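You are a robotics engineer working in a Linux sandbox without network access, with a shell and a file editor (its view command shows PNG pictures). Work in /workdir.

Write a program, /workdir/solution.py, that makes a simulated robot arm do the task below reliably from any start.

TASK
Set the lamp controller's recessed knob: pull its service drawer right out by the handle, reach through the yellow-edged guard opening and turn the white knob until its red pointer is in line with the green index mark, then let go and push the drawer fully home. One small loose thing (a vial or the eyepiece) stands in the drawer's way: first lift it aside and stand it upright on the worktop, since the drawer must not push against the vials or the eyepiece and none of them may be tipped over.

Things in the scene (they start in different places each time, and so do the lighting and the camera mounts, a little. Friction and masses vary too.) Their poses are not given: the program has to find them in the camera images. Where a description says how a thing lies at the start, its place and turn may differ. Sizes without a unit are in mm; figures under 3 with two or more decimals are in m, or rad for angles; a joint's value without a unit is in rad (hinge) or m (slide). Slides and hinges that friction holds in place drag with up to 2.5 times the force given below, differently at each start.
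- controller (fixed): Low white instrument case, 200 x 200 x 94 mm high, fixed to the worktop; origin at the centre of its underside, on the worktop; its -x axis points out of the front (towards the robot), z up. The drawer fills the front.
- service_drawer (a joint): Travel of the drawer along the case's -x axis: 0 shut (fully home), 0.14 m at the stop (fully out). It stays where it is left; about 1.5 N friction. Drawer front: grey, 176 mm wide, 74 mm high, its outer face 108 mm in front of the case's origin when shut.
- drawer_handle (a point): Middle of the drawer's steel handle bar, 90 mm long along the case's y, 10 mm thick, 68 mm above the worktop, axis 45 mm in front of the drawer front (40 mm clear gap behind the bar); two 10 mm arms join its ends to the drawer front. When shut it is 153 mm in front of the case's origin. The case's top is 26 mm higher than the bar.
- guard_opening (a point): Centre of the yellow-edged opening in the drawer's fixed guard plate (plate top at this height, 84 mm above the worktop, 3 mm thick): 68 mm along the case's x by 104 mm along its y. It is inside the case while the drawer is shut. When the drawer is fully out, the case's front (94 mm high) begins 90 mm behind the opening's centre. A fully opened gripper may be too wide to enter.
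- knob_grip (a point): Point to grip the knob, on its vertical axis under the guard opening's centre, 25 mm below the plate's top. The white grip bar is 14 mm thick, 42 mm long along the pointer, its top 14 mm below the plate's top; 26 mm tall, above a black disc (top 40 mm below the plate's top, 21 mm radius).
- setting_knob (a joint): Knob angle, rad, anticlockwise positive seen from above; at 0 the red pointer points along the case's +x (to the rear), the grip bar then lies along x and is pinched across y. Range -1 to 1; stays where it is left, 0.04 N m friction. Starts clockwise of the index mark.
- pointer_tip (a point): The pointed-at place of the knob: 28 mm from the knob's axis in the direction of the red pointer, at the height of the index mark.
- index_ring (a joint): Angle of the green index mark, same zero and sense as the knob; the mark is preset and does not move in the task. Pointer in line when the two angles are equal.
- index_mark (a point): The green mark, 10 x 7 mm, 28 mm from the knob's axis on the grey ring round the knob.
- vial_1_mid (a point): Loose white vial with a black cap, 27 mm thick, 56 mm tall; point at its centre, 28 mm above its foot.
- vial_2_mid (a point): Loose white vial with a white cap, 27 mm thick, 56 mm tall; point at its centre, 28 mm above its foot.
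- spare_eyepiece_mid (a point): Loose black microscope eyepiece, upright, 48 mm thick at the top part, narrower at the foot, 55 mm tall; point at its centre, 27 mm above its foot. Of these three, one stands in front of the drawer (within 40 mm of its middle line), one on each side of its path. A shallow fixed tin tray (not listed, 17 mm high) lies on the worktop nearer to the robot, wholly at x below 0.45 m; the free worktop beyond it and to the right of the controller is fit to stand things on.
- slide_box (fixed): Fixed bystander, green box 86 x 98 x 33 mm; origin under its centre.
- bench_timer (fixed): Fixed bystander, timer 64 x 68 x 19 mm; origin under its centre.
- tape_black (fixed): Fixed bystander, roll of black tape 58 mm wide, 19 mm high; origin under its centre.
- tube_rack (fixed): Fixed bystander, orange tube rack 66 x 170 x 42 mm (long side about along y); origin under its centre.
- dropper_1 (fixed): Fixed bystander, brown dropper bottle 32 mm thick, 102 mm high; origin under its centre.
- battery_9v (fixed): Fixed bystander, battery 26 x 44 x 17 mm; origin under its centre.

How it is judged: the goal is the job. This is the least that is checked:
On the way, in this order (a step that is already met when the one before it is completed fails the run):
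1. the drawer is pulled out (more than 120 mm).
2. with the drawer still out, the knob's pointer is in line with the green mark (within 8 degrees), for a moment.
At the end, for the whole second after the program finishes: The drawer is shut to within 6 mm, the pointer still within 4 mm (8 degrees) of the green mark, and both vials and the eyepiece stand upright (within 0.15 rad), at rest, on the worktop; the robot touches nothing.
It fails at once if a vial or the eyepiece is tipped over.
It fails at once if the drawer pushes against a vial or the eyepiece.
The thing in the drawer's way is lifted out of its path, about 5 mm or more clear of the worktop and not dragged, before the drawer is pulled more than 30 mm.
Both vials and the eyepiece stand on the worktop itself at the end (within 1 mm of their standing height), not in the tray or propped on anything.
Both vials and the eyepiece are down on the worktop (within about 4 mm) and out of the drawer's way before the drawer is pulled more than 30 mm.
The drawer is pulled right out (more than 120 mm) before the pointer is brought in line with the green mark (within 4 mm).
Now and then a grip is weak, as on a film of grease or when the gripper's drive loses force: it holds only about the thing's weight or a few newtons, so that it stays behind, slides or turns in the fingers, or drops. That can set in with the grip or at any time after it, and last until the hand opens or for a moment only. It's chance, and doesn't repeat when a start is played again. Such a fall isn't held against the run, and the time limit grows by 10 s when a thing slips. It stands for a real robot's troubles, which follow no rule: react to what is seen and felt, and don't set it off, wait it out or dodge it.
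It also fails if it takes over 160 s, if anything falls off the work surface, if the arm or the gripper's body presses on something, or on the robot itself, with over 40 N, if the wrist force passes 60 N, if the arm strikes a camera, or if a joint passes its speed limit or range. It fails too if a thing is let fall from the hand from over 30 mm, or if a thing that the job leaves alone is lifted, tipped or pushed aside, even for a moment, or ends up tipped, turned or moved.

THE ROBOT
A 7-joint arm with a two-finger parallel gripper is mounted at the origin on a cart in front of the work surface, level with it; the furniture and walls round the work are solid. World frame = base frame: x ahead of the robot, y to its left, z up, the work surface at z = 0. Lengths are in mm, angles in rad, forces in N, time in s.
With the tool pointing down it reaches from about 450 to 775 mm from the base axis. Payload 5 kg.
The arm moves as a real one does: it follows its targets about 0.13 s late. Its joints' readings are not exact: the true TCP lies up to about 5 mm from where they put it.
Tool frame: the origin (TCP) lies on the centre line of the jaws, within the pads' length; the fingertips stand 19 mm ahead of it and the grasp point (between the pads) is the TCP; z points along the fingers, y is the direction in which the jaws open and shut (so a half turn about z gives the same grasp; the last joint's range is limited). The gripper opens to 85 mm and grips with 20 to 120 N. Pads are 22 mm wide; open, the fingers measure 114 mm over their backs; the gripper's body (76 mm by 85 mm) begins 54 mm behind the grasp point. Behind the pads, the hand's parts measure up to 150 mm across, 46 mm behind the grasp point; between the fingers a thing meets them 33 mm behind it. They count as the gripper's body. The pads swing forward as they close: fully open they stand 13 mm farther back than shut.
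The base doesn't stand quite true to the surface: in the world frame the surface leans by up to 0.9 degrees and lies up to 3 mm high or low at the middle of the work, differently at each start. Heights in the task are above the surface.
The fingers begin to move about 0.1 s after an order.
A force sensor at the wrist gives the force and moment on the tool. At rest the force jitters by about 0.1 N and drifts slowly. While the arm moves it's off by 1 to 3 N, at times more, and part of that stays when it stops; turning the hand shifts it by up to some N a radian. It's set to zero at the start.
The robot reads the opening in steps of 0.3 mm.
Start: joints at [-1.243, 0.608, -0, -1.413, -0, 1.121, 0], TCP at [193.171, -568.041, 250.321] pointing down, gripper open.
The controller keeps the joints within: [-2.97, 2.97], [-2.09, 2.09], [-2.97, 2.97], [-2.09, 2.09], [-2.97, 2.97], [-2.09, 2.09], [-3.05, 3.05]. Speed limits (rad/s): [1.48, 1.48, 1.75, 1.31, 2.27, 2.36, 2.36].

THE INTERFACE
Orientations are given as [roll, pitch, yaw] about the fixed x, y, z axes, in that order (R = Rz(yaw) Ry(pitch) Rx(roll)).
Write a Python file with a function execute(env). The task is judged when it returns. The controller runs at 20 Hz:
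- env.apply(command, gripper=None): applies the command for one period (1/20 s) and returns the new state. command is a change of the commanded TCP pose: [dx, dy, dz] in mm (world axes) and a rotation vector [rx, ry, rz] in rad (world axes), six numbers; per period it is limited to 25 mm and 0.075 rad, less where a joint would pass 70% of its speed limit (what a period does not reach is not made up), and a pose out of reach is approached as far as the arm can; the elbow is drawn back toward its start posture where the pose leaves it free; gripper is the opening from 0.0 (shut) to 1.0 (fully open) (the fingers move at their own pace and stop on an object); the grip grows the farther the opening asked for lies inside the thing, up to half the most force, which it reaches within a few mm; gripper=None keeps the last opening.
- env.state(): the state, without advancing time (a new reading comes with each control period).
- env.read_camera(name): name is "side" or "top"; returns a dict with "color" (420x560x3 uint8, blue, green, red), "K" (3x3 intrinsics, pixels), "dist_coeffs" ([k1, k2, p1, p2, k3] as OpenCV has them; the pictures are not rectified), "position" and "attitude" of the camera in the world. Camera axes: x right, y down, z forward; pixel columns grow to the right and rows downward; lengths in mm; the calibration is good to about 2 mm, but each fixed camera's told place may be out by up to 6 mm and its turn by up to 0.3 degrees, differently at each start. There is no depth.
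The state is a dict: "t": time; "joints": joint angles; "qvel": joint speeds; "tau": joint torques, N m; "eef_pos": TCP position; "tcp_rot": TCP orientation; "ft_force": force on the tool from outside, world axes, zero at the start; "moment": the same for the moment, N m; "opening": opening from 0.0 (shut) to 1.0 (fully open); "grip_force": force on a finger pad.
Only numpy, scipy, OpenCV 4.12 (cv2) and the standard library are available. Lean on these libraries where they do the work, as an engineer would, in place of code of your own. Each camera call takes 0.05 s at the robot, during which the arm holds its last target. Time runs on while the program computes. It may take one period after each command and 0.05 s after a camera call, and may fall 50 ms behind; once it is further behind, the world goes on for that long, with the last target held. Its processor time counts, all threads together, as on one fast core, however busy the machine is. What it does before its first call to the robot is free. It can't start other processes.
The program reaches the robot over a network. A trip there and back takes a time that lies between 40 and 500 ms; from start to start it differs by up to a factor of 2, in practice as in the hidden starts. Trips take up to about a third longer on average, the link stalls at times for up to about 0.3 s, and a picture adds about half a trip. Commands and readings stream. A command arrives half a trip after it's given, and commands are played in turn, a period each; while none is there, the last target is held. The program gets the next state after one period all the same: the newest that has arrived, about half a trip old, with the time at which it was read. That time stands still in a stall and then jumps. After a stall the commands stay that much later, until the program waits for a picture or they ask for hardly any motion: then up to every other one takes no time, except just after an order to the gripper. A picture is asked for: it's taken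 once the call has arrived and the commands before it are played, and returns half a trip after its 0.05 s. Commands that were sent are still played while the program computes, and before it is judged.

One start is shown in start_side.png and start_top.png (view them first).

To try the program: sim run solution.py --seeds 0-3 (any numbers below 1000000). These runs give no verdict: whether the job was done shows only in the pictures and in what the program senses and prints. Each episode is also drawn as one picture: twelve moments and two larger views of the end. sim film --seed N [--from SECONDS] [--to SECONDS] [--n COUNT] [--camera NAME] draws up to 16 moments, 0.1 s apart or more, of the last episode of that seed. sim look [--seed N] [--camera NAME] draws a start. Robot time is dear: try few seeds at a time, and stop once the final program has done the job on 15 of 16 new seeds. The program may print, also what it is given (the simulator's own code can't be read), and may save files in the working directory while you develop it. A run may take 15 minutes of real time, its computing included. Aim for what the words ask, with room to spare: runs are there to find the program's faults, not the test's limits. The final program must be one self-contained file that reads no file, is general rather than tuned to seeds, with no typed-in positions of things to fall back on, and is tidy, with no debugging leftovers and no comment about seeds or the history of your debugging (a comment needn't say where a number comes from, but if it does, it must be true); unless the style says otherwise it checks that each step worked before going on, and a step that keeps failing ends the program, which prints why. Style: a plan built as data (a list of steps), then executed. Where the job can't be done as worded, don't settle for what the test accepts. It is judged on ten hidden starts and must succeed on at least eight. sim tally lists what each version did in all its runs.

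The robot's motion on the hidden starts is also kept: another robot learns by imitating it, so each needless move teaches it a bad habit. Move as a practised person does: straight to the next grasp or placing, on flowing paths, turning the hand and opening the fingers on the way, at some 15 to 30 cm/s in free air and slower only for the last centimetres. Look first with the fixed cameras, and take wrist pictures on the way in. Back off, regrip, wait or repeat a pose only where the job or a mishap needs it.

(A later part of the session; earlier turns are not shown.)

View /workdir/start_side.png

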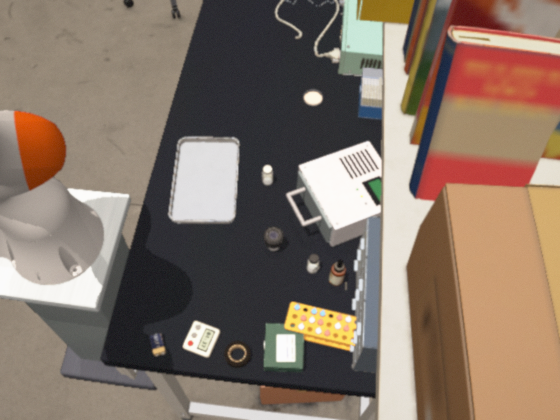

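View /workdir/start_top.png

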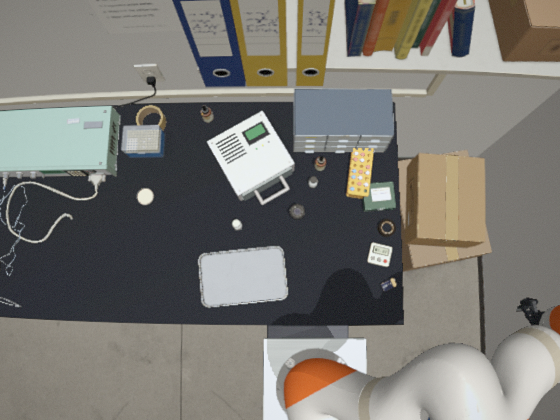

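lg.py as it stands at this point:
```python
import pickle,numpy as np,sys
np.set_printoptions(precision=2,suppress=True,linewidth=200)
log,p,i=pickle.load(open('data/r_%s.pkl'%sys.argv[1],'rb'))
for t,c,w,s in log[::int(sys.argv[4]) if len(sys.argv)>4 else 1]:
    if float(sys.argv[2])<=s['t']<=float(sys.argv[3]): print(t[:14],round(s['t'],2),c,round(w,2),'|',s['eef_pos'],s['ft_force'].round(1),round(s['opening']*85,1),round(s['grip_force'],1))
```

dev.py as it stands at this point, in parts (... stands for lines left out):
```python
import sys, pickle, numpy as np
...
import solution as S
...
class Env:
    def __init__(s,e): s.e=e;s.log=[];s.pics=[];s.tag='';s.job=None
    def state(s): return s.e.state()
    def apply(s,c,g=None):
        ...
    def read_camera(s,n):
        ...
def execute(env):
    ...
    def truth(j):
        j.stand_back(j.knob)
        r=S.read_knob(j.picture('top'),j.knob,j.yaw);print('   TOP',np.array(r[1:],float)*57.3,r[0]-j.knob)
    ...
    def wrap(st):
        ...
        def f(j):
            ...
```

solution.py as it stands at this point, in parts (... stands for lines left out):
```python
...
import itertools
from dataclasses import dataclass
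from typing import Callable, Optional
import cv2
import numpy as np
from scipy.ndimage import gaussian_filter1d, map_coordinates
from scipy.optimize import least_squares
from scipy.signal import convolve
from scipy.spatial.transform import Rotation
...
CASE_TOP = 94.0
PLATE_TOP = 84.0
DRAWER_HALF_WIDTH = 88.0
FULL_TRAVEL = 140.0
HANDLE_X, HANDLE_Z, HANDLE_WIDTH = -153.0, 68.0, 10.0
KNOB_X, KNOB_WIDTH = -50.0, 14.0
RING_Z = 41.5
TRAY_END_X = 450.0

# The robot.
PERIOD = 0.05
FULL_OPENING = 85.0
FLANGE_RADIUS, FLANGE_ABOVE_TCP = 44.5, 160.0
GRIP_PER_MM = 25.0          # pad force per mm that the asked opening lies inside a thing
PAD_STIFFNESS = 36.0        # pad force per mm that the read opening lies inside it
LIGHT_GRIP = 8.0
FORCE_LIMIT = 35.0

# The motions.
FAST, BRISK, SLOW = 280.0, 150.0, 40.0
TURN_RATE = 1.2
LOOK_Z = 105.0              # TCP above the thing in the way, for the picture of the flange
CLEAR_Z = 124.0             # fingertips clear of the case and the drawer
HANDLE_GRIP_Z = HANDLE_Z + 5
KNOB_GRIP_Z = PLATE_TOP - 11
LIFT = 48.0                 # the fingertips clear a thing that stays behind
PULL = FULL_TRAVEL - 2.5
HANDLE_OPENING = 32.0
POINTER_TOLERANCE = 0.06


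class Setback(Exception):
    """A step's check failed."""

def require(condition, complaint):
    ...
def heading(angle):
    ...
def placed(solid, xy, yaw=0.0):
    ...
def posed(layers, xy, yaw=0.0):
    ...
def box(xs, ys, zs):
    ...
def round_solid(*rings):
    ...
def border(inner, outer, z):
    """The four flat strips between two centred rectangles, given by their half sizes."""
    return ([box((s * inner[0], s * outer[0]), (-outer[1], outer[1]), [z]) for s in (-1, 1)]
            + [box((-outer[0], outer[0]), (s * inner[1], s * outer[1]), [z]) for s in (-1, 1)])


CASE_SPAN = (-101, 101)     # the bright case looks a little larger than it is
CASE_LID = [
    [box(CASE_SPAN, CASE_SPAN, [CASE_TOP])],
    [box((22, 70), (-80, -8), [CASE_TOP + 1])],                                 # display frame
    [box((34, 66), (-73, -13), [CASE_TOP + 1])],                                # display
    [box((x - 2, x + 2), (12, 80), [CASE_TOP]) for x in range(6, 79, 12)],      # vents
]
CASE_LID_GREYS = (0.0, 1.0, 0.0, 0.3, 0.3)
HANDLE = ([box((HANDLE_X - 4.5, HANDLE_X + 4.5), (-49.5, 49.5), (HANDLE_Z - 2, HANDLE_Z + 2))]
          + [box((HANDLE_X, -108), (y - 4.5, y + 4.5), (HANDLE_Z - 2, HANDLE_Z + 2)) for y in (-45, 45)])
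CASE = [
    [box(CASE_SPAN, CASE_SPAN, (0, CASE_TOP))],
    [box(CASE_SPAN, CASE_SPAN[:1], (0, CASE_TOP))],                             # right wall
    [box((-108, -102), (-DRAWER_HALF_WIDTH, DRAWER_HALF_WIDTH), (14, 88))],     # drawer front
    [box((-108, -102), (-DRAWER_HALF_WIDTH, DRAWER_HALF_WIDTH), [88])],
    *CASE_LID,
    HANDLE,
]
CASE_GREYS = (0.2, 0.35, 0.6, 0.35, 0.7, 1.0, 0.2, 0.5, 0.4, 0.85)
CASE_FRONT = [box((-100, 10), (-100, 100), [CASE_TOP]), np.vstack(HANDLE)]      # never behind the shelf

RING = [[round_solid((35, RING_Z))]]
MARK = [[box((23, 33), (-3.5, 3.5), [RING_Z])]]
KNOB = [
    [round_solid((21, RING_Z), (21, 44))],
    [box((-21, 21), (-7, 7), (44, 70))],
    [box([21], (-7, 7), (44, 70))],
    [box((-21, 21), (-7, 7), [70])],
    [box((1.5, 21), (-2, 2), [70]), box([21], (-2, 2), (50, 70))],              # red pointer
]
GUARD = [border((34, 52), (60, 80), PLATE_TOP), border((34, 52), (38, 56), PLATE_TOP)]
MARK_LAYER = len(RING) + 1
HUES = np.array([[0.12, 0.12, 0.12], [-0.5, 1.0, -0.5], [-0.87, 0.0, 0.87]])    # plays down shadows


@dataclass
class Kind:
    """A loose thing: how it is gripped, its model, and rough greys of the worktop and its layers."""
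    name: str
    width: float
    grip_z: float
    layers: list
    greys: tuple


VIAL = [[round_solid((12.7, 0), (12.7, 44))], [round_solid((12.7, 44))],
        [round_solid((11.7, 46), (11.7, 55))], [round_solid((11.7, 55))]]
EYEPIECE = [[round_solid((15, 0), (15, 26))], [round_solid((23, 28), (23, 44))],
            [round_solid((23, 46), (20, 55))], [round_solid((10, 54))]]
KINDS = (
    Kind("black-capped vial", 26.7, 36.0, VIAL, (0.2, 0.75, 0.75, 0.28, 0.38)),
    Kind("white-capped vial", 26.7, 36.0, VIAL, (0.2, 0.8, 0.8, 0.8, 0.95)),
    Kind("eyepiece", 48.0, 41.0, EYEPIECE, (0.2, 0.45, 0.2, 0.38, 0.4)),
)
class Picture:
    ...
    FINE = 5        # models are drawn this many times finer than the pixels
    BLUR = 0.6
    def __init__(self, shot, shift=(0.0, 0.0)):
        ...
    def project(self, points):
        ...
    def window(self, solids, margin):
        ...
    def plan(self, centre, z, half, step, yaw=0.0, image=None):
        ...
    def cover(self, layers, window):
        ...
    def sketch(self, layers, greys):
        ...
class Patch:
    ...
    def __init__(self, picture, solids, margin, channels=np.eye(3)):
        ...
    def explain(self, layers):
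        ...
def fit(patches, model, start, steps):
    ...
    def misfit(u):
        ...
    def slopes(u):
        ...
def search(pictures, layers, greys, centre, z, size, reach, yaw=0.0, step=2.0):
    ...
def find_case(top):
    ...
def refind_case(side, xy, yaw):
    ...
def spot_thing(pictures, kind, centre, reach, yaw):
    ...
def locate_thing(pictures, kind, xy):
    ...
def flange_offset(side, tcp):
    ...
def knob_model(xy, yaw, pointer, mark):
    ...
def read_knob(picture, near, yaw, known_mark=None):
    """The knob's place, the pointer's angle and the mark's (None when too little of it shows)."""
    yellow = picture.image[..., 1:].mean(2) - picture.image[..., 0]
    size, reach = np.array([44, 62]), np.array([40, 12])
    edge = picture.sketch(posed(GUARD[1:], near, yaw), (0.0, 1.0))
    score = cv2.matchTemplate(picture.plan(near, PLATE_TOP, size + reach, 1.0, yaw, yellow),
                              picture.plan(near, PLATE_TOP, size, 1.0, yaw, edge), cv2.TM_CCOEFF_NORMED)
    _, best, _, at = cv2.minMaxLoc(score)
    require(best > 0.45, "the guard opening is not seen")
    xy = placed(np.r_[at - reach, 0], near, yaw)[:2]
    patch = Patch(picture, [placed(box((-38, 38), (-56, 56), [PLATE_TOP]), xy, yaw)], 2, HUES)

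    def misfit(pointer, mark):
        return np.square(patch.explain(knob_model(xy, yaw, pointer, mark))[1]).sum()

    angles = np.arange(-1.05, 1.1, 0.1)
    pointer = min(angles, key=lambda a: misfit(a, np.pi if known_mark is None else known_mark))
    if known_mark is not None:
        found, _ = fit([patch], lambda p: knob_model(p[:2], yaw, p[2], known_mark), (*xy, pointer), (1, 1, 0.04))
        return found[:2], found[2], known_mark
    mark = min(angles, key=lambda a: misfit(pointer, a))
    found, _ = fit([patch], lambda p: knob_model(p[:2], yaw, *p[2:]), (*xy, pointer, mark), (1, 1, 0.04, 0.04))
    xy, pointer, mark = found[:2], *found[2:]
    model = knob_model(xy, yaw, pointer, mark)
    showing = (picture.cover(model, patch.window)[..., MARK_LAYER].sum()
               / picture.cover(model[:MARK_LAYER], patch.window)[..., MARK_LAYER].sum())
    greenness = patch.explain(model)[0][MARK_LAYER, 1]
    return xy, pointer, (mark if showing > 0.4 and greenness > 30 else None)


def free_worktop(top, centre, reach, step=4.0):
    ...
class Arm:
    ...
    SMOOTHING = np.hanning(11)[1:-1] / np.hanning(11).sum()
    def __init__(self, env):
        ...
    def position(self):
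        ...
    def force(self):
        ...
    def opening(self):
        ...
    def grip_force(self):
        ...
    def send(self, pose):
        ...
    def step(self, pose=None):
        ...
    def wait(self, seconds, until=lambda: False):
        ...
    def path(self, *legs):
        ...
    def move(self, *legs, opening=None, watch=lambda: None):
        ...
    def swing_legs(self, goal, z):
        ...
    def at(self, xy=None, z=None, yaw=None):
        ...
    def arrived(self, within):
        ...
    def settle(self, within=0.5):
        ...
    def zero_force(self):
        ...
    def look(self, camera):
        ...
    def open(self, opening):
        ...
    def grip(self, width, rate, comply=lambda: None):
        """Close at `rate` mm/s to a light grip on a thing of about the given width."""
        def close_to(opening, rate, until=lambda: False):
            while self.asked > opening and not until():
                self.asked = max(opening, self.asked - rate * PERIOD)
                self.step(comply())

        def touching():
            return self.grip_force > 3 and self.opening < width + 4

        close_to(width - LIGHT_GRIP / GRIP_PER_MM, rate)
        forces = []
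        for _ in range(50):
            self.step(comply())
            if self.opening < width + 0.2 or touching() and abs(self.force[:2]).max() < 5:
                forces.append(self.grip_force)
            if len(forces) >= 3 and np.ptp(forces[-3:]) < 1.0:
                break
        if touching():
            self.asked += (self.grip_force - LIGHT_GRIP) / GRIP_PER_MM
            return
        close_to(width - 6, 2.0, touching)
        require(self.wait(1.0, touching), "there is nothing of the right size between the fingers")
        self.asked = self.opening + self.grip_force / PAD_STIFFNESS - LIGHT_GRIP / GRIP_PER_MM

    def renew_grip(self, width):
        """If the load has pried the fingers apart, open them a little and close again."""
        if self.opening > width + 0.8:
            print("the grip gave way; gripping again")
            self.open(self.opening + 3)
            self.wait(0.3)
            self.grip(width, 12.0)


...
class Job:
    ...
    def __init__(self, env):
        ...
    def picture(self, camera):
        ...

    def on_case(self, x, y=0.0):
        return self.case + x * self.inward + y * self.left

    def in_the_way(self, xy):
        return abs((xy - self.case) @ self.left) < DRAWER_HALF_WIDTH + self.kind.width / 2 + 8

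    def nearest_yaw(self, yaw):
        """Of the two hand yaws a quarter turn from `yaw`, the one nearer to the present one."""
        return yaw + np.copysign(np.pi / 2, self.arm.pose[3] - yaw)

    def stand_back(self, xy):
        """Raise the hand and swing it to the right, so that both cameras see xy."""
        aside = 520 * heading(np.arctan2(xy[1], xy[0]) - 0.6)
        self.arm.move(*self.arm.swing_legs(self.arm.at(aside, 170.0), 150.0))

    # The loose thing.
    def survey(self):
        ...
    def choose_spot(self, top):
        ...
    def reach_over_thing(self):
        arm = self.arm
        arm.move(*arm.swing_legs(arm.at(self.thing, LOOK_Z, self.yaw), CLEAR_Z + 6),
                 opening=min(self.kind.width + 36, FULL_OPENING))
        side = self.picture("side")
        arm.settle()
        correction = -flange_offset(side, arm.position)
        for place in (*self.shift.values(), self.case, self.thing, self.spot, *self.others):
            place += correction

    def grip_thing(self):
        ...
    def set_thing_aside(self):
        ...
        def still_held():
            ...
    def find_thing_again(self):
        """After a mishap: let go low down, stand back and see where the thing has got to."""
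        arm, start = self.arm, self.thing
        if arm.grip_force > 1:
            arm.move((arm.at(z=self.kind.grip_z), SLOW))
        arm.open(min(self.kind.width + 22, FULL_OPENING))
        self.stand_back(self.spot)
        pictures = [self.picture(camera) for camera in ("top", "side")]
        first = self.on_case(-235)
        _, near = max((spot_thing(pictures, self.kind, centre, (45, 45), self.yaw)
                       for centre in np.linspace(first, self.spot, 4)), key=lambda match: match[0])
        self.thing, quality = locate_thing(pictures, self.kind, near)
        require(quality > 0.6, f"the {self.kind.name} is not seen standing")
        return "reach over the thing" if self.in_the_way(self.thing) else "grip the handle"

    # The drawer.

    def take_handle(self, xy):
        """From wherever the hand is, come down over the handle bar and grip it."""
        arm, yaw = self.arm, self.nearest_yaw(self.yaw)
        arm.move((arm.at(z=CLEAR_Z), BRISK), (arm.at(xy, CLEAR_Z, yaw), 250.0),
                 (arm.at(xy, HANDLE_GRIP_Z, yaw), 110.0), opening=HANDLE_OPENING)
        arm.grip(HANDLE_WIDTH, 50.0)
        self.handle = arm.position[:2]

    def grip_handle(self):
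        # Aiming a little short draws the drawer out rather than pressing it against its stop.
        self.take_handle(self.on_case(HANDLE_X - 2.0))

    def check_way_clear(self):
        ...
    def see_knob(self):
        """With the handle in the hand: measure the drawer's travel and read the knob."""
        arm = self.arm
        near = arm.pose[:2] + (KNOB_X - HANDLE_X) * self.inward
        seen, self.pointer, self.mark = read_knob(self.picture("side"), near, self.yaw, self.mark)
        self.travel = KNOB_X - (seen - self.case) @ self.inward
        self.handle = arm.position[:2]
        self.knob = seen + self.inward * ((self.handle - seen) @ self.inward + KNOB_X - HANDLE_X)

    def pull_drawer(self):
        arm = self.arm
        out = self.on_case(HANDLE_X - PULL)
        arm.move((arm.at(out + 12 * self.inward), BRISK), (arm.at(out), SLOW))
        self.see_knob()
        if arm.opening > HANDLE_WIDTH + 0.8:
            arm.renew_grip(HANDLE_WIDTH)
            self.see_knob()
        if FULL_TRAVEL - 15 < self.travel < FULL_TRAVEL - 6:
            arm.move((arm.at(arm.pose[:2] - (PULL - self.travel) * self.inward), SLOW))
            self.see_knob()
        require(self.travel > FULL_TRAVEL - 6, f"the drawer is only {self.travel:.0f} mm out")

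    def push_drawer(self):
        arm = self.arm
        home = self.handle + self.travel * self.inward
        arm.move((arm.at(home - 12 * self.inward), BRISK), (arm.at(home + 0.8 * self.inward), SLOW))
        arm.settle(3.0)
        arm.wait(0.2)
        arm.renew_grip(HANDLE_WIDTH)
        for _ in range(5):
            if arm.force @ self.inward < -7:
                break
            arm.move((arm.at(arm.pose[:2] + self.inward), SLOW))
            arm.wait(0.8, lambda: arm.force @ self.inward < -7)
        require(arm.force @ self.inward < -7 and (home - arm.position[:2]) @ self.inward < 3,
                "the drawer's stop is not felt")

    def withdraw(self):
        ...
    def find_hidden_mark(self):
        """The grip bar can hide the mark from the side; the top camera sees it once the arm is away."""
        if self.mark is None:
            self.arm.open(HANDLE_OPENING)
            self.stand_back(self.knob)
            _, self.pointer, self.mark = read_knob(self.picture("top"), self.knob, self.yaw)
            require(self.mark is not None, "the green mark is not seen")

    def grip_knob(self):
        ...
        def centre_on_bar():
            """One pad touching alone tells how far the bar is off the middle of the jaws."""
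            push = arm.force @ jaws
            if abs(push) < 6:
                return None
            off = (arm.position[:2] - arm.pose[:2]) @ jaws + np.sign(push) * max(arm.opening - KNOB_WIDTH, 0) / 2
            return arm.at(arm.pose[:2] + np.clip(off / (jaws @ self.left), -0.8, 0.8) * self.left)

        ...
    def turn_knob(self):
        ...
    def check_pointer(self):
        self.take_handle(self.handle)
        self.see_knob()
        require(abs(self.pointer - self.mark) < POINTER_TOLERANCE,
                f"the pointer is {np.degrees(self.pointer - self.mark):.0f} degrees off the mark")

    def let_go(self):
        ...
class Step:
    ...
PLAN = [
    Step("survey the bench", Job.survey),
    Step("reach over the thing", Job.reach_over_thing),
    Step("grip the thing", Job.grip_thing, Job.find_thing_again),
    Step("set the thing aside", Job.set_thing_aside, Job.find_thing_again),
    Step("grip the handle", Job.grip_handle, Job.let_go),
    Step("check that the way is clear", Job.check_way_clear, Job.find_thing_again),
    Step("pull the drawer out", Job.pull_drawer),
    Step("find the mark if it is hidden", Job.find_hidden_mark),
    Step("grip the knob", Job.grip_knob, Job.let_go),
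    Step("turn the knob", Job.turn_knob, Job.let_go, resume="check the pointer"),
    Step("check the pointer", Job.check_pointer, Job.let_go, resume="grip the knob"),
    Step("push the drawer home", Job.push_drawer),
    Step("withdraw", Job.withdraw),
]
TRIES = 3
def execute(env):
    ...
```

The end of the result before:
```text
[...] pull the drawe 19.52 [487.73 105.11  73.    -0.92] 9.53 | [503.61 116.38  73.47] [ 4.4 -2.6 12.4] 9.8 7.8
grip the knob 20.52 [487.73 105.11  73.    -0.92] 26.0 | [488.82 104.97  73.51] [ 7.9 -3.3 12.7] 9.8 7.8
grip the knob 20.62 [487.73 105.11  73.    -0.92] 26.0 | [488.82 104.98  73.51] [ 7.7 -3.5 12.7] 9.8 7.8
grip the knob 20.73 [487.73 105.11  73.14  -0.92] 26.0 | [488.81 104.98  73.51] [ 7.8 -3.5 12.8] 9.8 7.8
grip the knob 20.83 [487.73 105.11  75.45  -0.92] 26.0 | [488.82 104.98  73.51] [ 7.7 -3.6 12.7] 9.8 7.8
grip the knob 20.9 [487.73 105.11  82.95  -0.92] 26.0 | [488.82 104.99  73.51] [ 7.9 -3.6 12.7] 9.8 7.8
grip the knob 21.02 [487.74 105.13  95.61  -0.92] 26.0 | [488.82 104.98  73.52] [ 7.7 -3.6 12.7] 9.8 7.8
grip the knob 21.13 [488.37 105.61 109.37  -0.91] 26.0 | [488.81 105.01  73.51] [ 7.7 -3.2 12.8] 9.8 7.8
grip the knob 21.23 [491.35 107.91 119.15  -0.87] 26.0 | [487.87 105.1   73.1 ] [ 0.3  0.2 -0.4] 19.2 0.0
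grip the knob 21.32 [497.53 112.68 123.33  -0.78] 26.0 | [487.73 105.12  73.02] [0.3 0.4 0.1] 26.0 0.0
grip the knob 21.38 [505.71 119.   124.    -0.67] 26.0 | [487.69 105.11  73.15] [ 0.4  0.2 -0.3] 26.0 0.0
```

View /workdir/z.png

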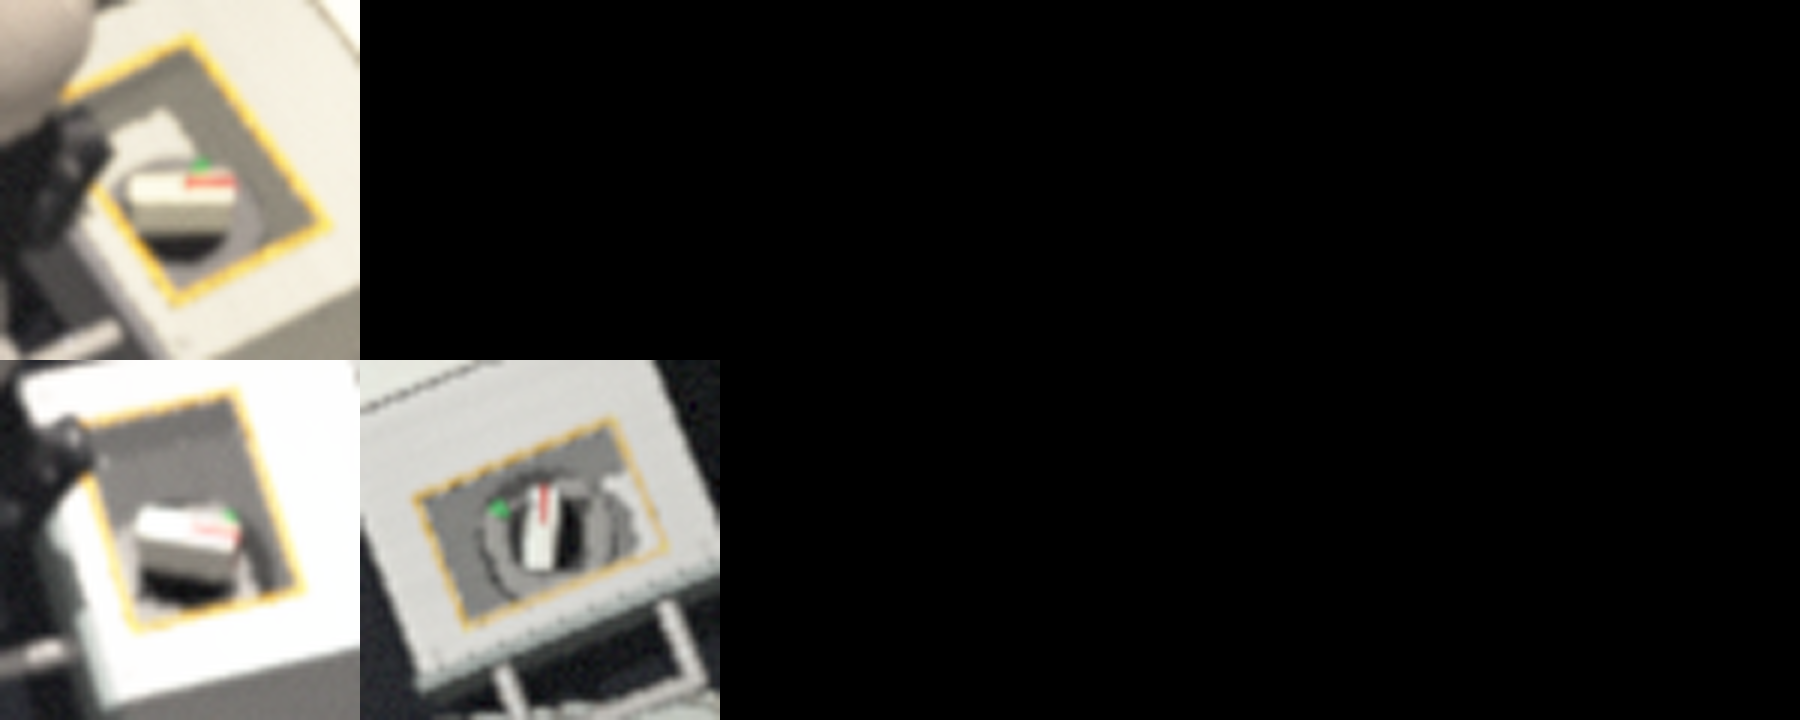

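```bash
cd /workdir; python3 - <<'E'
s=open('solution.py').read()
def R(a,b):
    global s
    assert a in s,a
    s=s.replace(a,b)
R("arm.force @ jaws","arm.force[:2] @ jaws");R("arm.force @ self.inward","arm.force[:2] @ self.inward")
R("LIGHT_GRIP = 8.0","LIGHT_GRIP = 6.5\nBITE = 0.55                 # how far inside a thing's expected width the fingers first close")
R("close_to(width - LIGHT_GRIP / GRIP_PER_MM, rate)","close_to(width - BITE, rate)")
R("self.grip_force > 3 and","self.grip_force > 2 and")
R('26.7, 36','26.6, 36');R("48.0, 41.0","47.3, 41.0")
R("""        aside = 520 * heading(np.arctan2(xy[1], xy[0]) - 0.6)
        self.arm.move(*self.arm.swing_legs(self.arm.at(aside, 170.0), 150.0))""","""        aside = 480 * heading(np.arctan2(xy[1], xy[0]) - angle)
        self.arm.move(*self.arm.swing_legs(self.arm.at(aside, CLEAR_Z, yaw), CLEAR_Z))""")
R("def stand_back(self, xy):","def stand_back(self, xy, angle, yaw=None):")
R("swing it to the right, so that both cameras see xy","swing it round the base until it is `angle` to the right of xy")
R("self.stand_back(self.spot)","self.stand_back(self.spot, 0.8)")
R("self.stand_back(self.knob)","self.stand_back(self.knob, 0.4, self.yaw + self.pointer)")
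R("    return xy, pointer, (mark if","    print('   showing %.2f green %.0f mark %.1f'%(showing,greenness,mark*57.3))\n    return xy, pointer, (mark if")
open('solution.py','w').write(s)
E
sed -i 's/j.stand_back(j.knob)/j.stand_back(j.knob,.4)/' dev.py; sim run dev.py --seeds 1-3
```

```text
seed 1: ran (40.38 s, 0.12 s of it while the program computed)
  peaks (forces smoothed over 0.04 s; joint_speed as a share of its limit): {'wrist_N': 25.0, 'joint_speed': 0.56}
  printed:
      0.0 survey the bench F  0 w 85.1 g 0.0 ('black-capped vial', np.float64(0.65), array([545.16, 135.5 ]), array([567.12, -20.49]), 48.0)
      6.2 reach over the t F  4 w 62.7 g 0.0 [-2.35  4.71]
      8.7 grip the thing   F  3 w 26.3 g 8.3 
     12.0 set the thing as F 22 w 26.3 g11.6 
     16.1 grip the handle  F 25 w  9.8 g 8.2 
     17.1 check that the w F  3 w  9.8 g 8.3 ('seen-put', array([-0.35,  0.31]))
       showing 0.43 green 92 mark 41.4
     19.8 pull the drawer  F 19 w  9.8 g 9.6 (array([139.19, -23.85,  41.45]), 'handle by cam - by hand -2.49')
     24.4 grip the knob    F 19 w 13.6 g11.9 [0.16 0.96]
     26.6 turn the knob    F 14 w 13.6 g11.8 [0.25 1.33]
       showing 0.88 green 84 mark 42.4
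       TOP [41.35 42.39] [-0.55 -1.91]
     29.3 truth            F  6 w 23.9 g 0.0 
     33.3 check the pointe F  5 w  9.8 g 8.1 (array([139.16,  42.4 ,  41.45]), 'handle by cam - by hand -2.67')
     36.8 push the drawer  F 15 w  9.8 g 7.5 0.94
     38.5 withdraw         F 15 w 31.9 g 0.0 
    done: the knob is set and the drawer is shut
    data/r_31063.pkl
seed 2: ran (39.04 s, 0.13 s of it while the program computed)
  peaks (forces smoothed over 0.04 s; joint_speed as a share of its limit): {'wrist_N': 27.6, 'joint_speed': 0.42}
  printed:
      0.0 survey the bench F  0 w 85.1 g 0.0 ('eyepiece', np.float64(0.35), array([489.19, 210.28]), array([474.18,  10.87]), 48.0)
      5.6 reach over the t F  3 w 83.4 g 0.0 [-3.85 -4.77]
      7.8 grip the thing   F  4 w 47.0 g 5.9 
     11.2 set the thing as F 14 w 46.7 g 6.7 
     15.1 grip the handle  F 15 w  9.8 g 8.5 
     15.9 check that the w F  2 w  9.8 g 8.4 ('seen-put', array([-1.83, -1.03]))
       showing 0.14 green 199 mark 36.4
     18.3 pull the drawer  F 15 w  9.8 g 7.3 (array([138.71, -23.16,    nan]), 'handle by cam - by hand -1.11')
       showing 1.00 green 78 mark 38.7
     21.8 find the mark if F 13 w 31.9 g 0.0 
     25.5 grip the knob    F  9 w 13.6 g13.7 [0.21 0.6 ]
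     27.6 turn the knob    F 10 w 13.9 g 8.5 [0.55 1.26]
       showing 0.65 green 67 mark 40.3
       TOP [37.18 40.32] [-1.56  1.05]
     30.0 truth            F  9 w 23.9 g 0.0 
     33.7 check the pointe F  4 w  9.8 g 8.4 (array([138.78,  37.29,  38.68]), 'handle by cam - by hand -1.11')
     35.8 push the drawer  F 27 w  9.8 g10.8 -0.32
     37.3 withdraw         F 28 w 31.9 g 0.0 
    done: the knob is set and the drawer is shut
    data/r_27303.pkl
seed 3: stopped at 19.17 s: the force at the wrist passed 60 N (19.17 s, 0.11 s of it while the program computed)
  peaks (forces smoothed over 0.04 s; joint_speed as a share of its limit): {'wrist_N': 60.09, 'joint_speed': 0.34}
  printed:
    Traceback (most recent call last):
      File "/workdir/dev.py", line 23, in f
        try: a(j)
             ~^^^
      File "/workdir/solution.py", line 667, in pull_drawer
        self.see_knob()
        ~~~~~~~~~~~~~^^
      File "/workdir/solution.py", line 658, in see_knob
        seen, self.pointer, self.mark = read_knob(self.picture("side"), near, self.yaw, self.mark)
                                                  ~~~~~~~~~~~~^^^^^^^^
      File "/workdir/solution.py", line 530, in picture
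        return Picture(self.arm.look(camera), self.shift[camera])
                       ~~~~~~~~~~~~~^^^^^^^^
      File "/workdir/solution.py", line 472, in look
        shot = self.env.read_camera(camera)
      File "/workdir/dev.py", line 12, in read_camera
        r=s.e.read_camera(n);s.pics.append((s.tag,n,r,s.job.arm.pose.copy(),s.job.shift[n].copy()));return r
    Over: ended
    
    During handling of the above exception, another exception occurred:
    
    Traceback (most recent call last):
      File "/workdir/dev.py", line 36, in execute
        try: S.execute(E)
             ~~~~~~~~~^^^
      File "/workdir/solution.py", line 787, in execute
        step.action(job)
        ~~~~~~~~~~~^^^^^
      File "/workdir/dev.py", line 29, in f
        if 'pull' in st.name or 'pointer' in st.name: x=(np.array([j.travel,j.pointer*57.3,(j.mark or np.nan)*57.3]),'handle by cam - by hand %.2f'%((j.on_case(S.HANDLE_X-j.travel)-j.handle)@j.inward))
                                                                            ~~~~~~~~~^~~~~
    TypeError: unsupported operand type(s) for *: 'NoneType' and 'float'
      0.0 survey the bench F  0 w 85.1 g 0.0 ('eyepiece', np.float64(0.62), array([493.62, 120.15]), array([520.37, -42.98]), 48.0)
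      6.0 reach over the t F  5 w 83.4 g 0.0 [-2.95  3.39]
      8.5 grip the thing   F  2 w 46.7 g 2.6 
     11.8 set the thing as F  8 w 46.7 g 4.3 
     15.8 grip the handle  F  9 w  9.8 g 8.0 
     17.0 check that the w F  3 w  9.8 g 8.0 ('seen-put', array([-0.14, -0.52]))
    data/r_26871.pkl
seed 1 drawn, picture: /workdir/pics/film_20_1.png
seed 2 drawn, picture: /workdir/pics/film_20_2.png
seed 3 drawn, picture: /workdir/pics/film_20_3.png
3 run
```

```bash
cd /workdir; python3 lg.py 26871 14.9 19.5 2; python3 - <<'E'
import pickle,numpy as np,solution as S
np.set_printoptions(precision=2,suppress=True,linewidth=200)
log,p,i=pickle.load(open('data/r_26871.pkl','rb'))
print(i,log[-1][3]['joints'])
t,n,c,pose,sh=p[2];print(t,S.flange_offset(S.Picture(c),pose[:3]))
t,n,c,pose,sh=p[3];print(t,S.flange_offset(S.Picture(c),pose[:3]))
E
python3 lg.py 27303 34.5 36.5 2
```

View /workdir/pics/film_20_3.png

```text
grip the handl 14.96 [549.33 172.34  73.     2.2 ] 12.0 | [549.28 172.34  81.75] [-0.4  0.  -1.3] 31.9 0.0
grip the handl 15.06 [549.33 172.34  73.     2.2 ] 9.45 | [549.23 172.33  76.11] [-0.7 -1.1 -1. ] 31.9 0.0
grip the handl 15.15 [549.33 172.34  73.     2.2 ] 9.45 | [549.24 172.33  73.87] [ 0.  -0.6 -0.3] 31.9 0.0
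grip the handl 15.27 [549.33 172.34  73.     2.2 ] 9.45 | [549.29 172.33  73.13] [-0.3 -0.7 -0.2] 30.2 0.0
grip the handl 15.37 [549.33 172.34  73.     2.2 ] 9.45 | [549.31 172.33  73.02] [-0.2 -0.7 -0. ] 25.1 0.0
grip the handl 15.47 [549.33 172.34  73.     2.2 ] 9.45 | [549.35 172.35  73.  ] [ 5.8  4.  -0.3] 20.1 2.7
grip the handl 15.57 [549.33 172.34  73.     2.2 ] 9.45 | [549.65 172.6   73.13] [ 0.1 -0.2  0.3] 15.1 0.1
grip the handl 15.66 [549.33 172.34  73.     2.2 ] 9.45 | [549.65 172.59  73.14] [ 7.3  4.5 -0.5] 10.6 2.7
grip the handl 15.74 [549.33 172.34  73.     2.2 ] 9.45 | [549.56 172.54  73.13] [2.3 1.6 1.1] 9.8 8.0
grip the handl 15.82 [549.33 172.34  73.     2.2 ] 9.45 | [549.56 172.55  73.13] [2.3 1.5 1.2] 9.8 8.0
check that the 15.94 [549.33 172.34  73.     2.2 ] 9.51 | [549.56 172.56  73.13] [2.1 1.7 0.9] 9.8 8.0
check that the 16.96 [549.33 172.34  73.     2.2 ] 9.51 | [549.5  172.66  73.1 ] [1.6 2.9 0.5] 9.8 8.0
pull the drawe 17.07 [548.68 171.87  73.     2.2 ] 9.51 | [549.51 172.63  73.1 ] [1.6 2.8 0.3] 9.8 8.0
pull the drawe 17.16 [544.91 169.15  73.     2.2 ] 9.51 | [549.51 172.63  73.1 ] [1.7 2.7 0.4] 9.8 8.0
pull the drawe 17.27 [536.51 163.09  73.     2.2 ] 9.51 | [549.51 172.63  73.11] [1.7 2.7 0.2] 9.8 8.0
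pull the drawe 17.37 [525.   154.78  73.     2.2 ] 9.51 | [549.51 172.63  73.11] [1.6 2.7 0.4] 9.8 8.0
pull the drawe 17.47 [512.84 146.01  73.     2.2 ] 9.51 | [549.5  172.64  73.1 ] [1.5 2.9 0.4] 9.8 8.0
pull the drawe 17.56 [500.67 137.23  73.     2.2 ] 9.51 | [549.51 172.59  73.1 ] [2.  2.6 0. ] 9.8 7.9
pull the drawe 17.66 [488.51 128.46  73.     2.2 ] 9.51 | [549.2  172.36  73.09] [ 2.4  2.3 -0.5] 9.8 7.9
pull the drawe 17.76 [476.34 119.68  73.     2.2 ] 9.51 | [547.8  171.39  73.05] [ 3.9  3.4 -2.9] 9.8 7.7
pull the drawe 17.85 [464.47 111.12  73.     2.2 ] 9.51 | [543.63 168.3   72.99] [ 3.5  3.8 -6. ] 9.8 7.5
pull the drawe 17.96 [454.42 103.86  73.     2.2 ] 9.51 | [534.28 161.55  72.84] [  3.6   2.1 -11.1] 9.8 7.0
pull the drawe 18.04 [447.62  98.96  73.     2.2 ] 9.51 | [524.99 154.84  72.73] [  3.4   1.  -14. ] 9.8 6.8
pull the drawe 18.17 [443.59  96.05  73.     2.2 ] 9.51 | [510.1  144.06  72.73] [  4.    0.6 -14.4] 9.8 6.7
pull the drawe 18.24 [441.08  94.24  73.     2.2 ] 9.51 | [501.02 137.5   72.73] [  4.4   2.  -14.4] 9.8 6.6
pull the drawe 18.36 [439.78  93.3   73.     2.2 ] 9.51 | [486.87 127.27  72.76] [  3.6   2.3 -14. ] 9.8 6.6
pull the drawe 18.45 [439.46  93.07  73.     2.2 ] 9.51 | [475.79 119.24  72.78] [  3.4   2.  -13.7] 9.8 6.6
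pull the drawe 18.53 [439.44  93.06  73.     2.2 ] 9.51 | [466.11 112.24  72.79] [  3.8   1.4 -13.7] 9.8 6.5
pull the drawe 18.62 [439.44  93.06  73.     2.2 ] 9.51 | [457.65 106.13  72.81] [  3.5   1.  -13.9] 9.8 6.5
{'shift': {'top': array([1.28, 4.16]), 'side': array([-2.95,  3.39])}, 'case': array([675.03, 263.02]), 'yaw': np.float64(0.624983773968599), 'inward': array([0.81, 0.59]), 'left': array([-0.59,  0.81]), 'thing': array([517.6, -40.1]), 'others': [array([474.76, 282.54]), array([594.52,  31.08])], 'spot': array([517.41, -39.59]), 'lift': 48.0, 'travel': 0.0, 'handle': array([549.56, 172.55]), 'knob': None, 'pointer': None, 'mark': None} [ 0.15  0.66  0.1  -1.92 -0.12  0.56 -1.87]
reach over the thing [ 3.07 -3.36]
check that the way is clear [ 3.05 -3.69]
push the drawe 34.58 [513.59 197.69  73.     1.92] 9.53 | [450.08 174.54  73.14] [-4.7  2.3 11.1] 9.8 9.1
push the drawe 34.67 [527.01 202.62  73.     1.92] 9.53 | [460.88 178.59  73.22] [-2.6  3.4 13.8] 9.8 9.4
push the drawe 34.77 [537.68 206.53  73.     1.92] 9.53 | [472.71 183.03  73.39] [-2.7  3.2 17.9] 9.8 9.7
push the drawe 34.89 [544.47 209.02  73.     1.92] 9.53 | [484.06 187.22  73.27] [-6.4  3.7 16.5] 9.8 9.6
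push the drawe 34.99 [548.58 210.53  73.     1.92] 9.53 | [497.24 192.16  73.39] [-6.4  5.9 18.9] 9.8 9.8
push the drawe 35.08 [551.34 211.54  73.     1.92] 9.53 | [509.9  196.85  73.4 ] [-5.6  5.4 15.8] 9.8 9.6
push the drawe 35.18 [552.71 212.05  73.     1.92] 9.53 | [523.24 201.79  73.41] [-4.5  6.1 15.3] 9.8 9.6
push the drawe 35.27 [553.03 212.16  73.     1.92] 9.53 | [532.8  205.34  73.51] [-4.1  5.3 16.4] 9.8 9.6
push the drawe 35.39 [553.04 212.17  73.     1.92] 9.53 | [542.7  208.97  73.46] [-5.3  6.3 16.4] 9.8 9.6
push the drawe 35.48 [553.04 212.17  73.     1.92] 9.53 | [547.19 210.64  73.47] [-5.   6.2 16.3] 9.8 9.6
push the drawe 35.59 [553.04 212.17  73.     1.92] 9.53 | [550.62 211.92  73.49] [-5.1  6.  16.3] 9.8 9.6
push the drawe 35.66 [553.04 212.17  73.     1.92] 9.53 | [551.63 212.28  73.43] [-12.4   2.7  17.4] 9.8 10.0
push the drawe 35.79 [553.04 212.17  73.     1.92] 9.53 | [551.81 212.24  73.14] [-18.1   0.3  19.6] 9.8 10.8
withdraw 35.84 [553.04 212.17  73.     1.92] 32.0 | [551.83 212.24  73.12] [-18.8   0.1  19.9] 9.8 10.9
withdraw 35.98 [553.04 212.17  73.     1.92] 32.0 | [551.86 212.27  73.11] [-19.    0.2  19.7] 9.8 10.9
withdraw 36.08 [553.04 212.17  73.8    1.92] 32.0 | [551.85 212.27  73.1 ] [-19.    0.2  19.9] 9.8 10.9
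withdraw 36.17 [553.04 212.17  78.45   1.92] 32.0 | [551.85 212.28  73.1 ] [-19.1   0.1  19.7] 9.8 10.9
withdraw 36.27 [553.04 212.17  88.8    1.92] 32.0 | [551.86 212.27  73.1 ] [-19.1   0.1  19.8] 9.8 10.9
withdraw 36.38 [553.04 212.17 103.     1.92] 32.0 | [552.95 212.22  73.04] [-0.8  0.1  0.1] 20.4 0.0
withdraw 36.48 [553.04 212.17 117.92   1.92] 32.0 | [553.03 212.16  73.04] [-1.2 -0.2  0. ] 31.9 0.0
```

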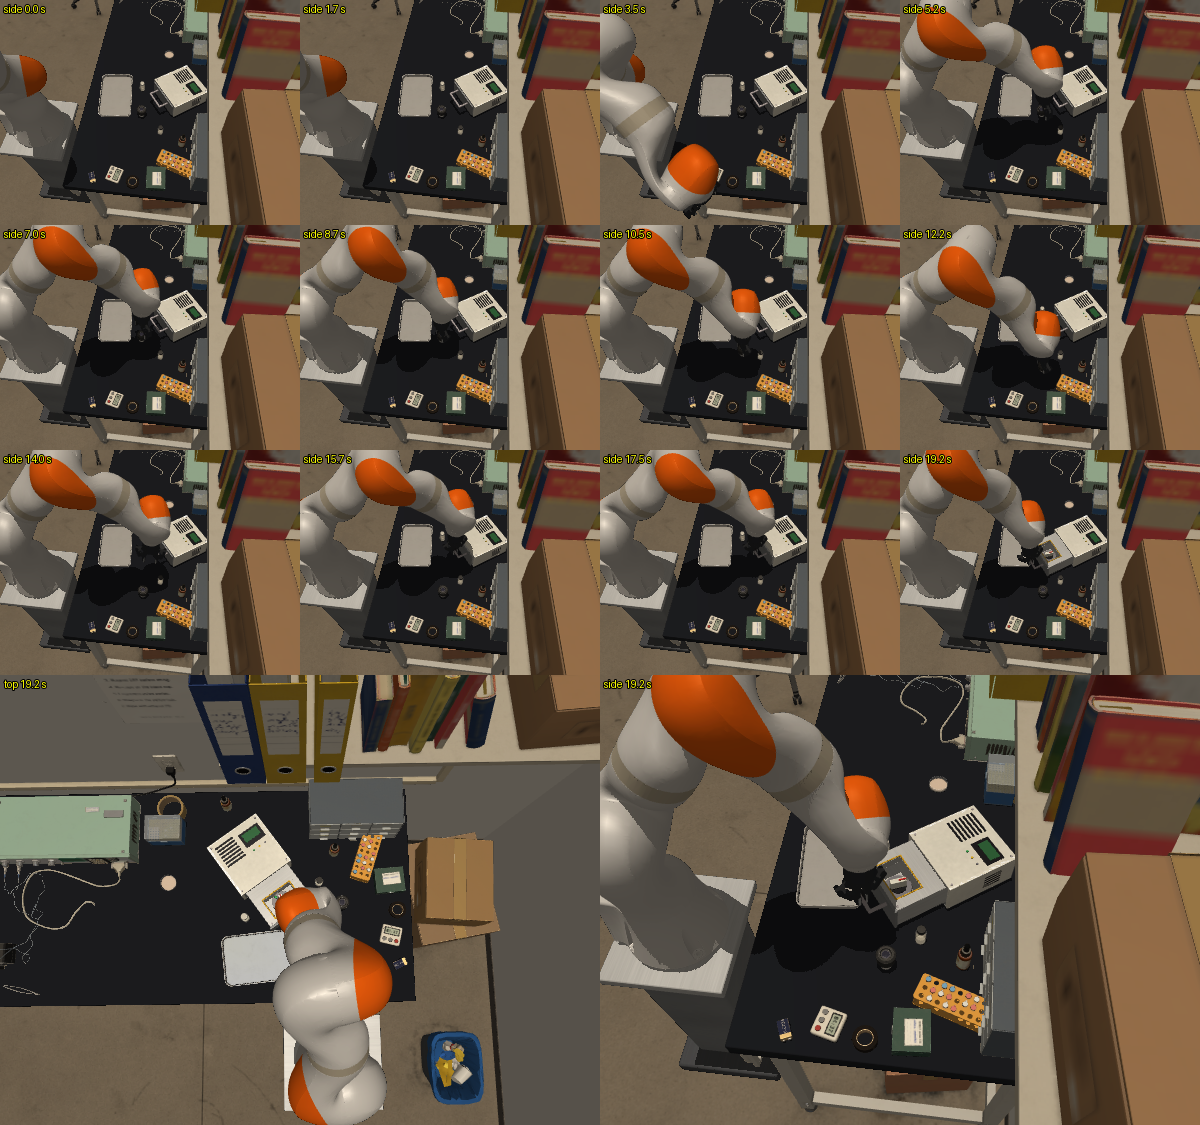

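```bash
cd /workdir; python3 - <<'E'
s=open('solution.py').read()
def R(a,b):
    global s
    assert a in s,a
    s=s.replace(a,b)
R("BITE = 0.55","BITE = 0.45");R('26.6, 36','26.5, 36');R("47.3, 41.0","47.1, 41.0")
R("PULL = FULL_TRAVEL - 2.5\nHANDLE_OPENING = 32.0","BLIND_PULL = 128.0          # safely short of the stop until a picture has measured the travel\nFULL_PULL = FULL_TRAVEL - 2\nHANDLE_OPENING = 38.0")
a=s.index("    def pull_drawer");b=s.index("    def push_drawer")
s=s[:a]+'''    def pull_drawer(self):
        arm = self.arm
        arm.move((arm.at(self.on_case(HANDLE_X - BLIND_PULL)), BRISK))
        self.see_knob()
        if arm.renew_grip(HANDLE_WIDTH):
            self.see_knob()
        require(self.travel > BLIND_PULL - 15, f"the drawer is only {self.travel:.0f} mm out")
        rest = (self.travel - FULL_PULL) * self.inward
        arm.move((arm.at(arm.pose[:2] + rest), SLOW))
        self.handle, self.knob, self.travel = self.handle + rest, self.knob + rest, FULL_PULL

'''+s[b:]
R('''        if self.opening > width + 0.8:
            print("the grip gave way; gripping again")
            self.open(self.opening + 3)
            self.wait(0.3)
            self.grip(width, 12.0)
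''','''        pried = self.opening > width + 0.8
        if pried:
            print("the grip gave way; gripping again")
            self.open(self.opening + 3)
            self.wait(0.3)
            self.grip(width, 12.0)
        return pried
''')
a=s.index("    def nearest_yaw");b=s.index("    def stand_back");s=s[:a]+s[b:]
R('''take_handle(self, xy):''','take_handle(self, xy, yaw):');R("arm, yaw = self.arm, self.nearest_yaw(self.yaw)","arm = self.arm")
R("HANDLE_X - 2.0))","HANDLE_X - 2.0), self.yaw - np.pi / 2)")
R("self.take_handle(self.handle)","self.take_handle(self.handle, self.yaw + np.copysign(np.pi / 2, self.mark))")
R("44.5, 160.0","44.5, 161.5")
open('solution.py','w').write(s)
s=open('dev.py').read()
R("j.pointer*57.3","(j.pointer or 0)*57.3")
R("j.stand_back(j.knob,.4)","j.stand_back(j.knob,.45)")
open('dev.py','w').write(s)
E
sim run dev.py --seeds 3-7
```

```text
seed 3: ran (41.93 s, 0.12 s of it while the program computed)
  peaks (forces smoothed over 0.04 s; joint_speed as a share of its limit): {'wrist_N': 33.68, 'joint_speed': 0.57}
  printed:
      0.0 survey the bench F  0 w 85.1 g 0.0 ('eyepiece', np.float64(0.62), array([493.62, 120.15]), array([520.37, -42.98]), 48.0)
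      6.0 reach over the t F  5 w 83.1 g 0.0 [-3.22  4.46]
      8.6 grip the thing   F  2 w 46.7 g 3.4 
     11.8 set the thing as F  9 w 46.7 g 5.0 
     16.1 grip the handle  F  9 w  9.8 g 6.3 
     17.2 check that the w F  4 w  9.8 g 6.5 ('seen-put', array([-0.24,  0.07]))
       showing 0.17 green -6 mark 42.2
     20.1 pull the drawer  F 13 w  9.8 g 5.6 (array([138.  , -10.83,    nan]), 'handle by cam - by hand -2.95')
       showing 1.00 green 82 mark 20.4
     23.3 find the mark if F 34 w 38.1 g 0.0 
     27.2 grip the knob    F 22 w 13.9 g 9.9 [0.58 2.94]
     29.0 turn the knob    F 13 w 13.9 g10.5 [0.88 1.99]
       showing 0.74 green 76 mark 20.9
       TOP [19.02 20.88] [0.16 0.27]
     31.7 truth            F 13 w 23.9 g 0.0 
     36.0 check the pointe F 27 w  9.8 g10.6 (array([135.98,  21.22,  20.37]), 'handle by cam - by hand -2.75')
     38.3 push the drawer  F 25 w  9.8 g 5.1 0.41
     40.0 withdraw         F 12 w 38.1 g 0.0 
    done: the knob is set and the drawer is shut
    data/r_26871.pkl
seed 4: ran (51.4 s, 0.12 s of it while the program computed)
  peaks (forces smoothed over 0.04 s; joint_speed as a share of its limit): {'wrist_N': 32.86, 'joint_speed': 0.59}
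  printed:
      0.0 survey the bench F  0 w 85.1 g 0.0 ('black-capped vial', np.float64(0.33), array([496.11, 156.78]), array([469.05,   5.11]), 48.0)
      5.8 reach over the t F  5 w 62.4 g 0.0 [2.33 4.18]
      8.1 grip the thing   F  3 w 26.3 g12.1 
     11.1 set the thing as F 31 w 26.3 g15.0 
     15.2 grip the handle  F 34 w  9.8 g 6.9 
     16.1 check that the w F  3 w  9.8 g 6.9 ('seen-put', array([-0.57,  3.45]))
       showing 0.22 green 96 mark 32.6
     18.9 pull the drawer  F 16 w  9.8 g 7.8 (array([138.  , -13.32,    nan]), 'handle by cam - by hand -1.31')
       showing 1.00 green 82 mark 32.8
     21.9 find the mark if F 16 w 38.1 g 0.0 
     25.6 grip the knob    F 12 w 13.9 g 9.7 [-0.07 -0.8 ]
     27.4 turn the knob    F 11 w 13.9 g10.0 [-0.  -1.6]
       showing 0.75 green 78 mark 33.3
       TOP [32.39 33.29] [0.37 0.15]
     30.0 truth            F  8 w 23.9 g 0.0 
     33.7 check the pointe F  5 w  9.8 g 6.9 (array([138.44,  36.88,  32.83]), 'handle by cam - by hand -1.83')
    'check the pointer' failed: the pointer is 4 degrees off the mark
     37.6 grip the knob    F  6 w 15.4 g 2.4 [ 0.17 -0.37]
     38.9 turn the knob    F  6 w 13.6 g13.7 [ 0.23 -0.5 ]
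       showing 0.74 green 75 mark 31.9
       TOP [32.52 31.94] [-0.81 -0.2 ]
     41.5 truth            F  3 w 23.9 g 0.0 
     45.3 check the pointe F  4 w  9.8 g 7.0 (array([138.57,  35.59,  32.83]), 'handle by cam - by hand -1.85')
     48.1 push the drawer  F 13 w  9.8 g 6.8 0.21
     49.7 withdraw         F 18 w 38.1 g 0.0 
    done: the knob is set and the drawer is shut
    data/r_30709.pkl
seed 5: ran (61.44 s, 0.07 s of it while the program computed)
  peaks (forces smoothed over 0.04 s; joint_speed as a share of its limit): {'wrist_N': 22.17, 'joint_speed': 0.54}
  printed:
      0.0 survey the bench F  0 w 85.1 g 0.0 ('white-capped vial', np.float64(0.22), array([485.16, 191.16]), array([464.69,  32.2 ]), 48.0)
      6.3 reach over the t F  3 w 62.4 g 0.0 [ 3.5  -0.49]
      8.7 grip the thing   F  2 w 26.3 g 8.6 
     12.1 set the thing as F 21 w 26.3 g10.7 
     16.3 grip the handle  F 22 w  9.8 g 6.7 
     17.5 check that the w F  3 w  9.8 g 6.8 ('seen-put', array([-0.87, -2.33]))
       showing 0.57 green 103 mark 38.1
     20.5 pull the drawer  F 12 w  9.8 g 6.2 (array([138.  , -35.58,  38.05]), 'handle by cam - by hand -0.23')
     24.9 grip the knob    F 13 w 13.9 g13.9 [0.19 0.27]
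     27.3 turn the knob    F  4 w 13.9 g 5.0 [0.48 0.34]
       showing 0.63 green 80 mark 38.4
       TOP [36.68 38.35] [0.21 1.66]
     30.0 truth            F  3 w 23.9 g 0.0 
     34.4 check the pointe F  3 w  9.8 g 6.7 (array([138.54,  43.94,  38.05]), 'handle by cam - by hand -0.78')
    'check the pointer' failed: the pointer is 6 degrees off the mark
     38.4 grip the knob    F  3 w 15.1 g 4.6 [-0.14  0.13]
     39.9 turn the knob    F  5 w 13.6 g11.6 [-0.19  0.1 ]
       showing 0.62 green 76 mark 37.4
       TOP [36.26 37.44] [0.59 1.88]
     42.6 truth            F  2 w 23.9 g 0.0 
     46.9 check the pointe F  4 w  9.8 g 6.7 (array([138.37,  42.36,  38.05]), 'handle by cam - by hand -0.66')
    'check the pointer' failed: the pointer is 4 degrees off the mark
     51.2 grip the knob    F  5 w 13.9 g14.5 [-0.11  0.1 ]
     52.5 turn the knob    F  5 w 13.9 g 4.4 [-0.23  0.1 ]
       showing 0.62 green 77 mark 37.2
       TOP [36.34 37.17] [0.54 1.82]
     55.4 truth            F  3 w 23.9 g 0.0 
     59.6 check the pointe F  3 w  9.8 g 6.7 (array([138.29,  41.95,  38.05]), 'handle by cam - by hand -0.64')
    'check the pointer' failed: the pointer is 4 degrees off the mark
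    stopping: 'check the pointer' failed 3 times
    data/r_26806.pkl
seed 6: ran (41.42 s, 0.09 s of it while the program computed)
  peaks (forces smoothed over 0.04 s; joint_speed as a share of its limit): {'wrist_N': 18.33, 'joint_speed': 0.57}
  printed:
      0.0 survey the bench F  0 w 85.1 g 0.0 ('eyepiece', np.float64(0.4), array([522.82, 185.57]), array([473.92, -34.49]), 75.0)
      6.3 reach over the t F  3 w 83.1 g 0.0 [-4.74 -2.84]
      8.8 grip the thing   F  3 w 46.7 g 6.1 
     13.0 set the thing as F 13 w 46.7 g 6.6 
     17.1 grip the handle  F 13 w  9.8 g 5.4 
     18.4 check that the w F  3 w  9.8 g 7.5 ('seen-put', array([-1.81,  2.29]))
       showing 0.46 green 64 mark 18.9
     21.4 pull the drawer  F 18 w  9.8 g 8.7 (array([138.  , -37.41,  18.87]), 'handle by cam - by hand 0.50')
     25.7 grip the knob    F 18 w 13.9 g 9.7 [-0.15 -0.2 ]
     27.8 turn the knob    F 10 w 13.9 g11.1 [-0.21 -0.78]
       showing 0.66 green 58 mark 18.0
       TOP [17.47 17.97] [ 1.22 -0.11]
     30.6 truth            F  8 w 23.9 g 0.0 
     34.9 check the pointe F  4 w  9.8 g 6.6 (array([138.35,  21.32,  18.87]), 'handle by cam - by hand 0.03')
     37.9 push the drawer  F 10 w  9.8 g 6.5 0.03
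     39.5 withdraw         F 19 w 38.1 g 0.0 
    done: the knob is set and the drawer is shut
    data/r_29259.pkl
seed 7: ran (38.81 s, 0.11 s of it while the program computed)
  peaks (forces smoothed over 0.04 s; joint_speed as a share of its limit): {'wrist_N': 29.94, 'joint_speed': 0.58}
  printed:
      0.0 survey the bench F  0 w 85.1 g 0.0 ('eyepiece', np.float64(0.24), array([475.41, 253.01]), array([477.  ,  -8.54]), 75.0)
      6.1 reach over the t F  3 w 83.1 g 0.0 [ 2.88 -1.09]
      8.4 grip the thing   F  3 w 46.7 g 4.2 
     12.9 set the thing as F 12 w 46.7 g 5.4 
     16.9 grip the handle  F 13 w  9.8 g 6.7 
     17.9 check that the w F  3 w  9.8 g 6.8 ('seen-put', array([-1.84,  0.11]))
       showing 0.81 green 93 mark 14.4
     20.6 pull the drawer  F 14 w  9.8 g 5.8 (array([138.  , -21.15,  14.38]), 'handle by cam - by hand -1.24')
     25.1 grip the knob    F 13 w 13.9 g16.9 [-0.12 -0.31]
     26.8 turn the knob    F  8 w 13.9 g 8.8 [-0.05 -0.77]
       showing 0.58 green 88 mark 14.1
       TOP [12.03 14.12] [-1.63  0.42]
     29.3 truth            F  6 w 23.9 g 0.0 
     33.5 check the pointe F  2 w  9.8 g 6.5 (array([138.41,  16.36,  14.38]), 'handle by cam - by hand -1.72')
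     35.5 push the drawer  F 28 w  9.8 g 9.6 -0.46
     37.1 withdraw         F 31 w 38.1 g 0.0 
    done: the knob is set and the drawer is shut
    data/r_28125.pkl
seed 3 drawn, picture: /workdir/pics/film_25_3.png
seed 4 drawn, picture: /workdir/pics/film_25_4.png
seed 5 drawn, picture: /workdir/pics/film_25_5.png
seed 6 drawn, picture: /workdir/pics/film_25_6.png
seed 7 drawn, picture: /workdir/pics/film_25_7.png
5 run
```

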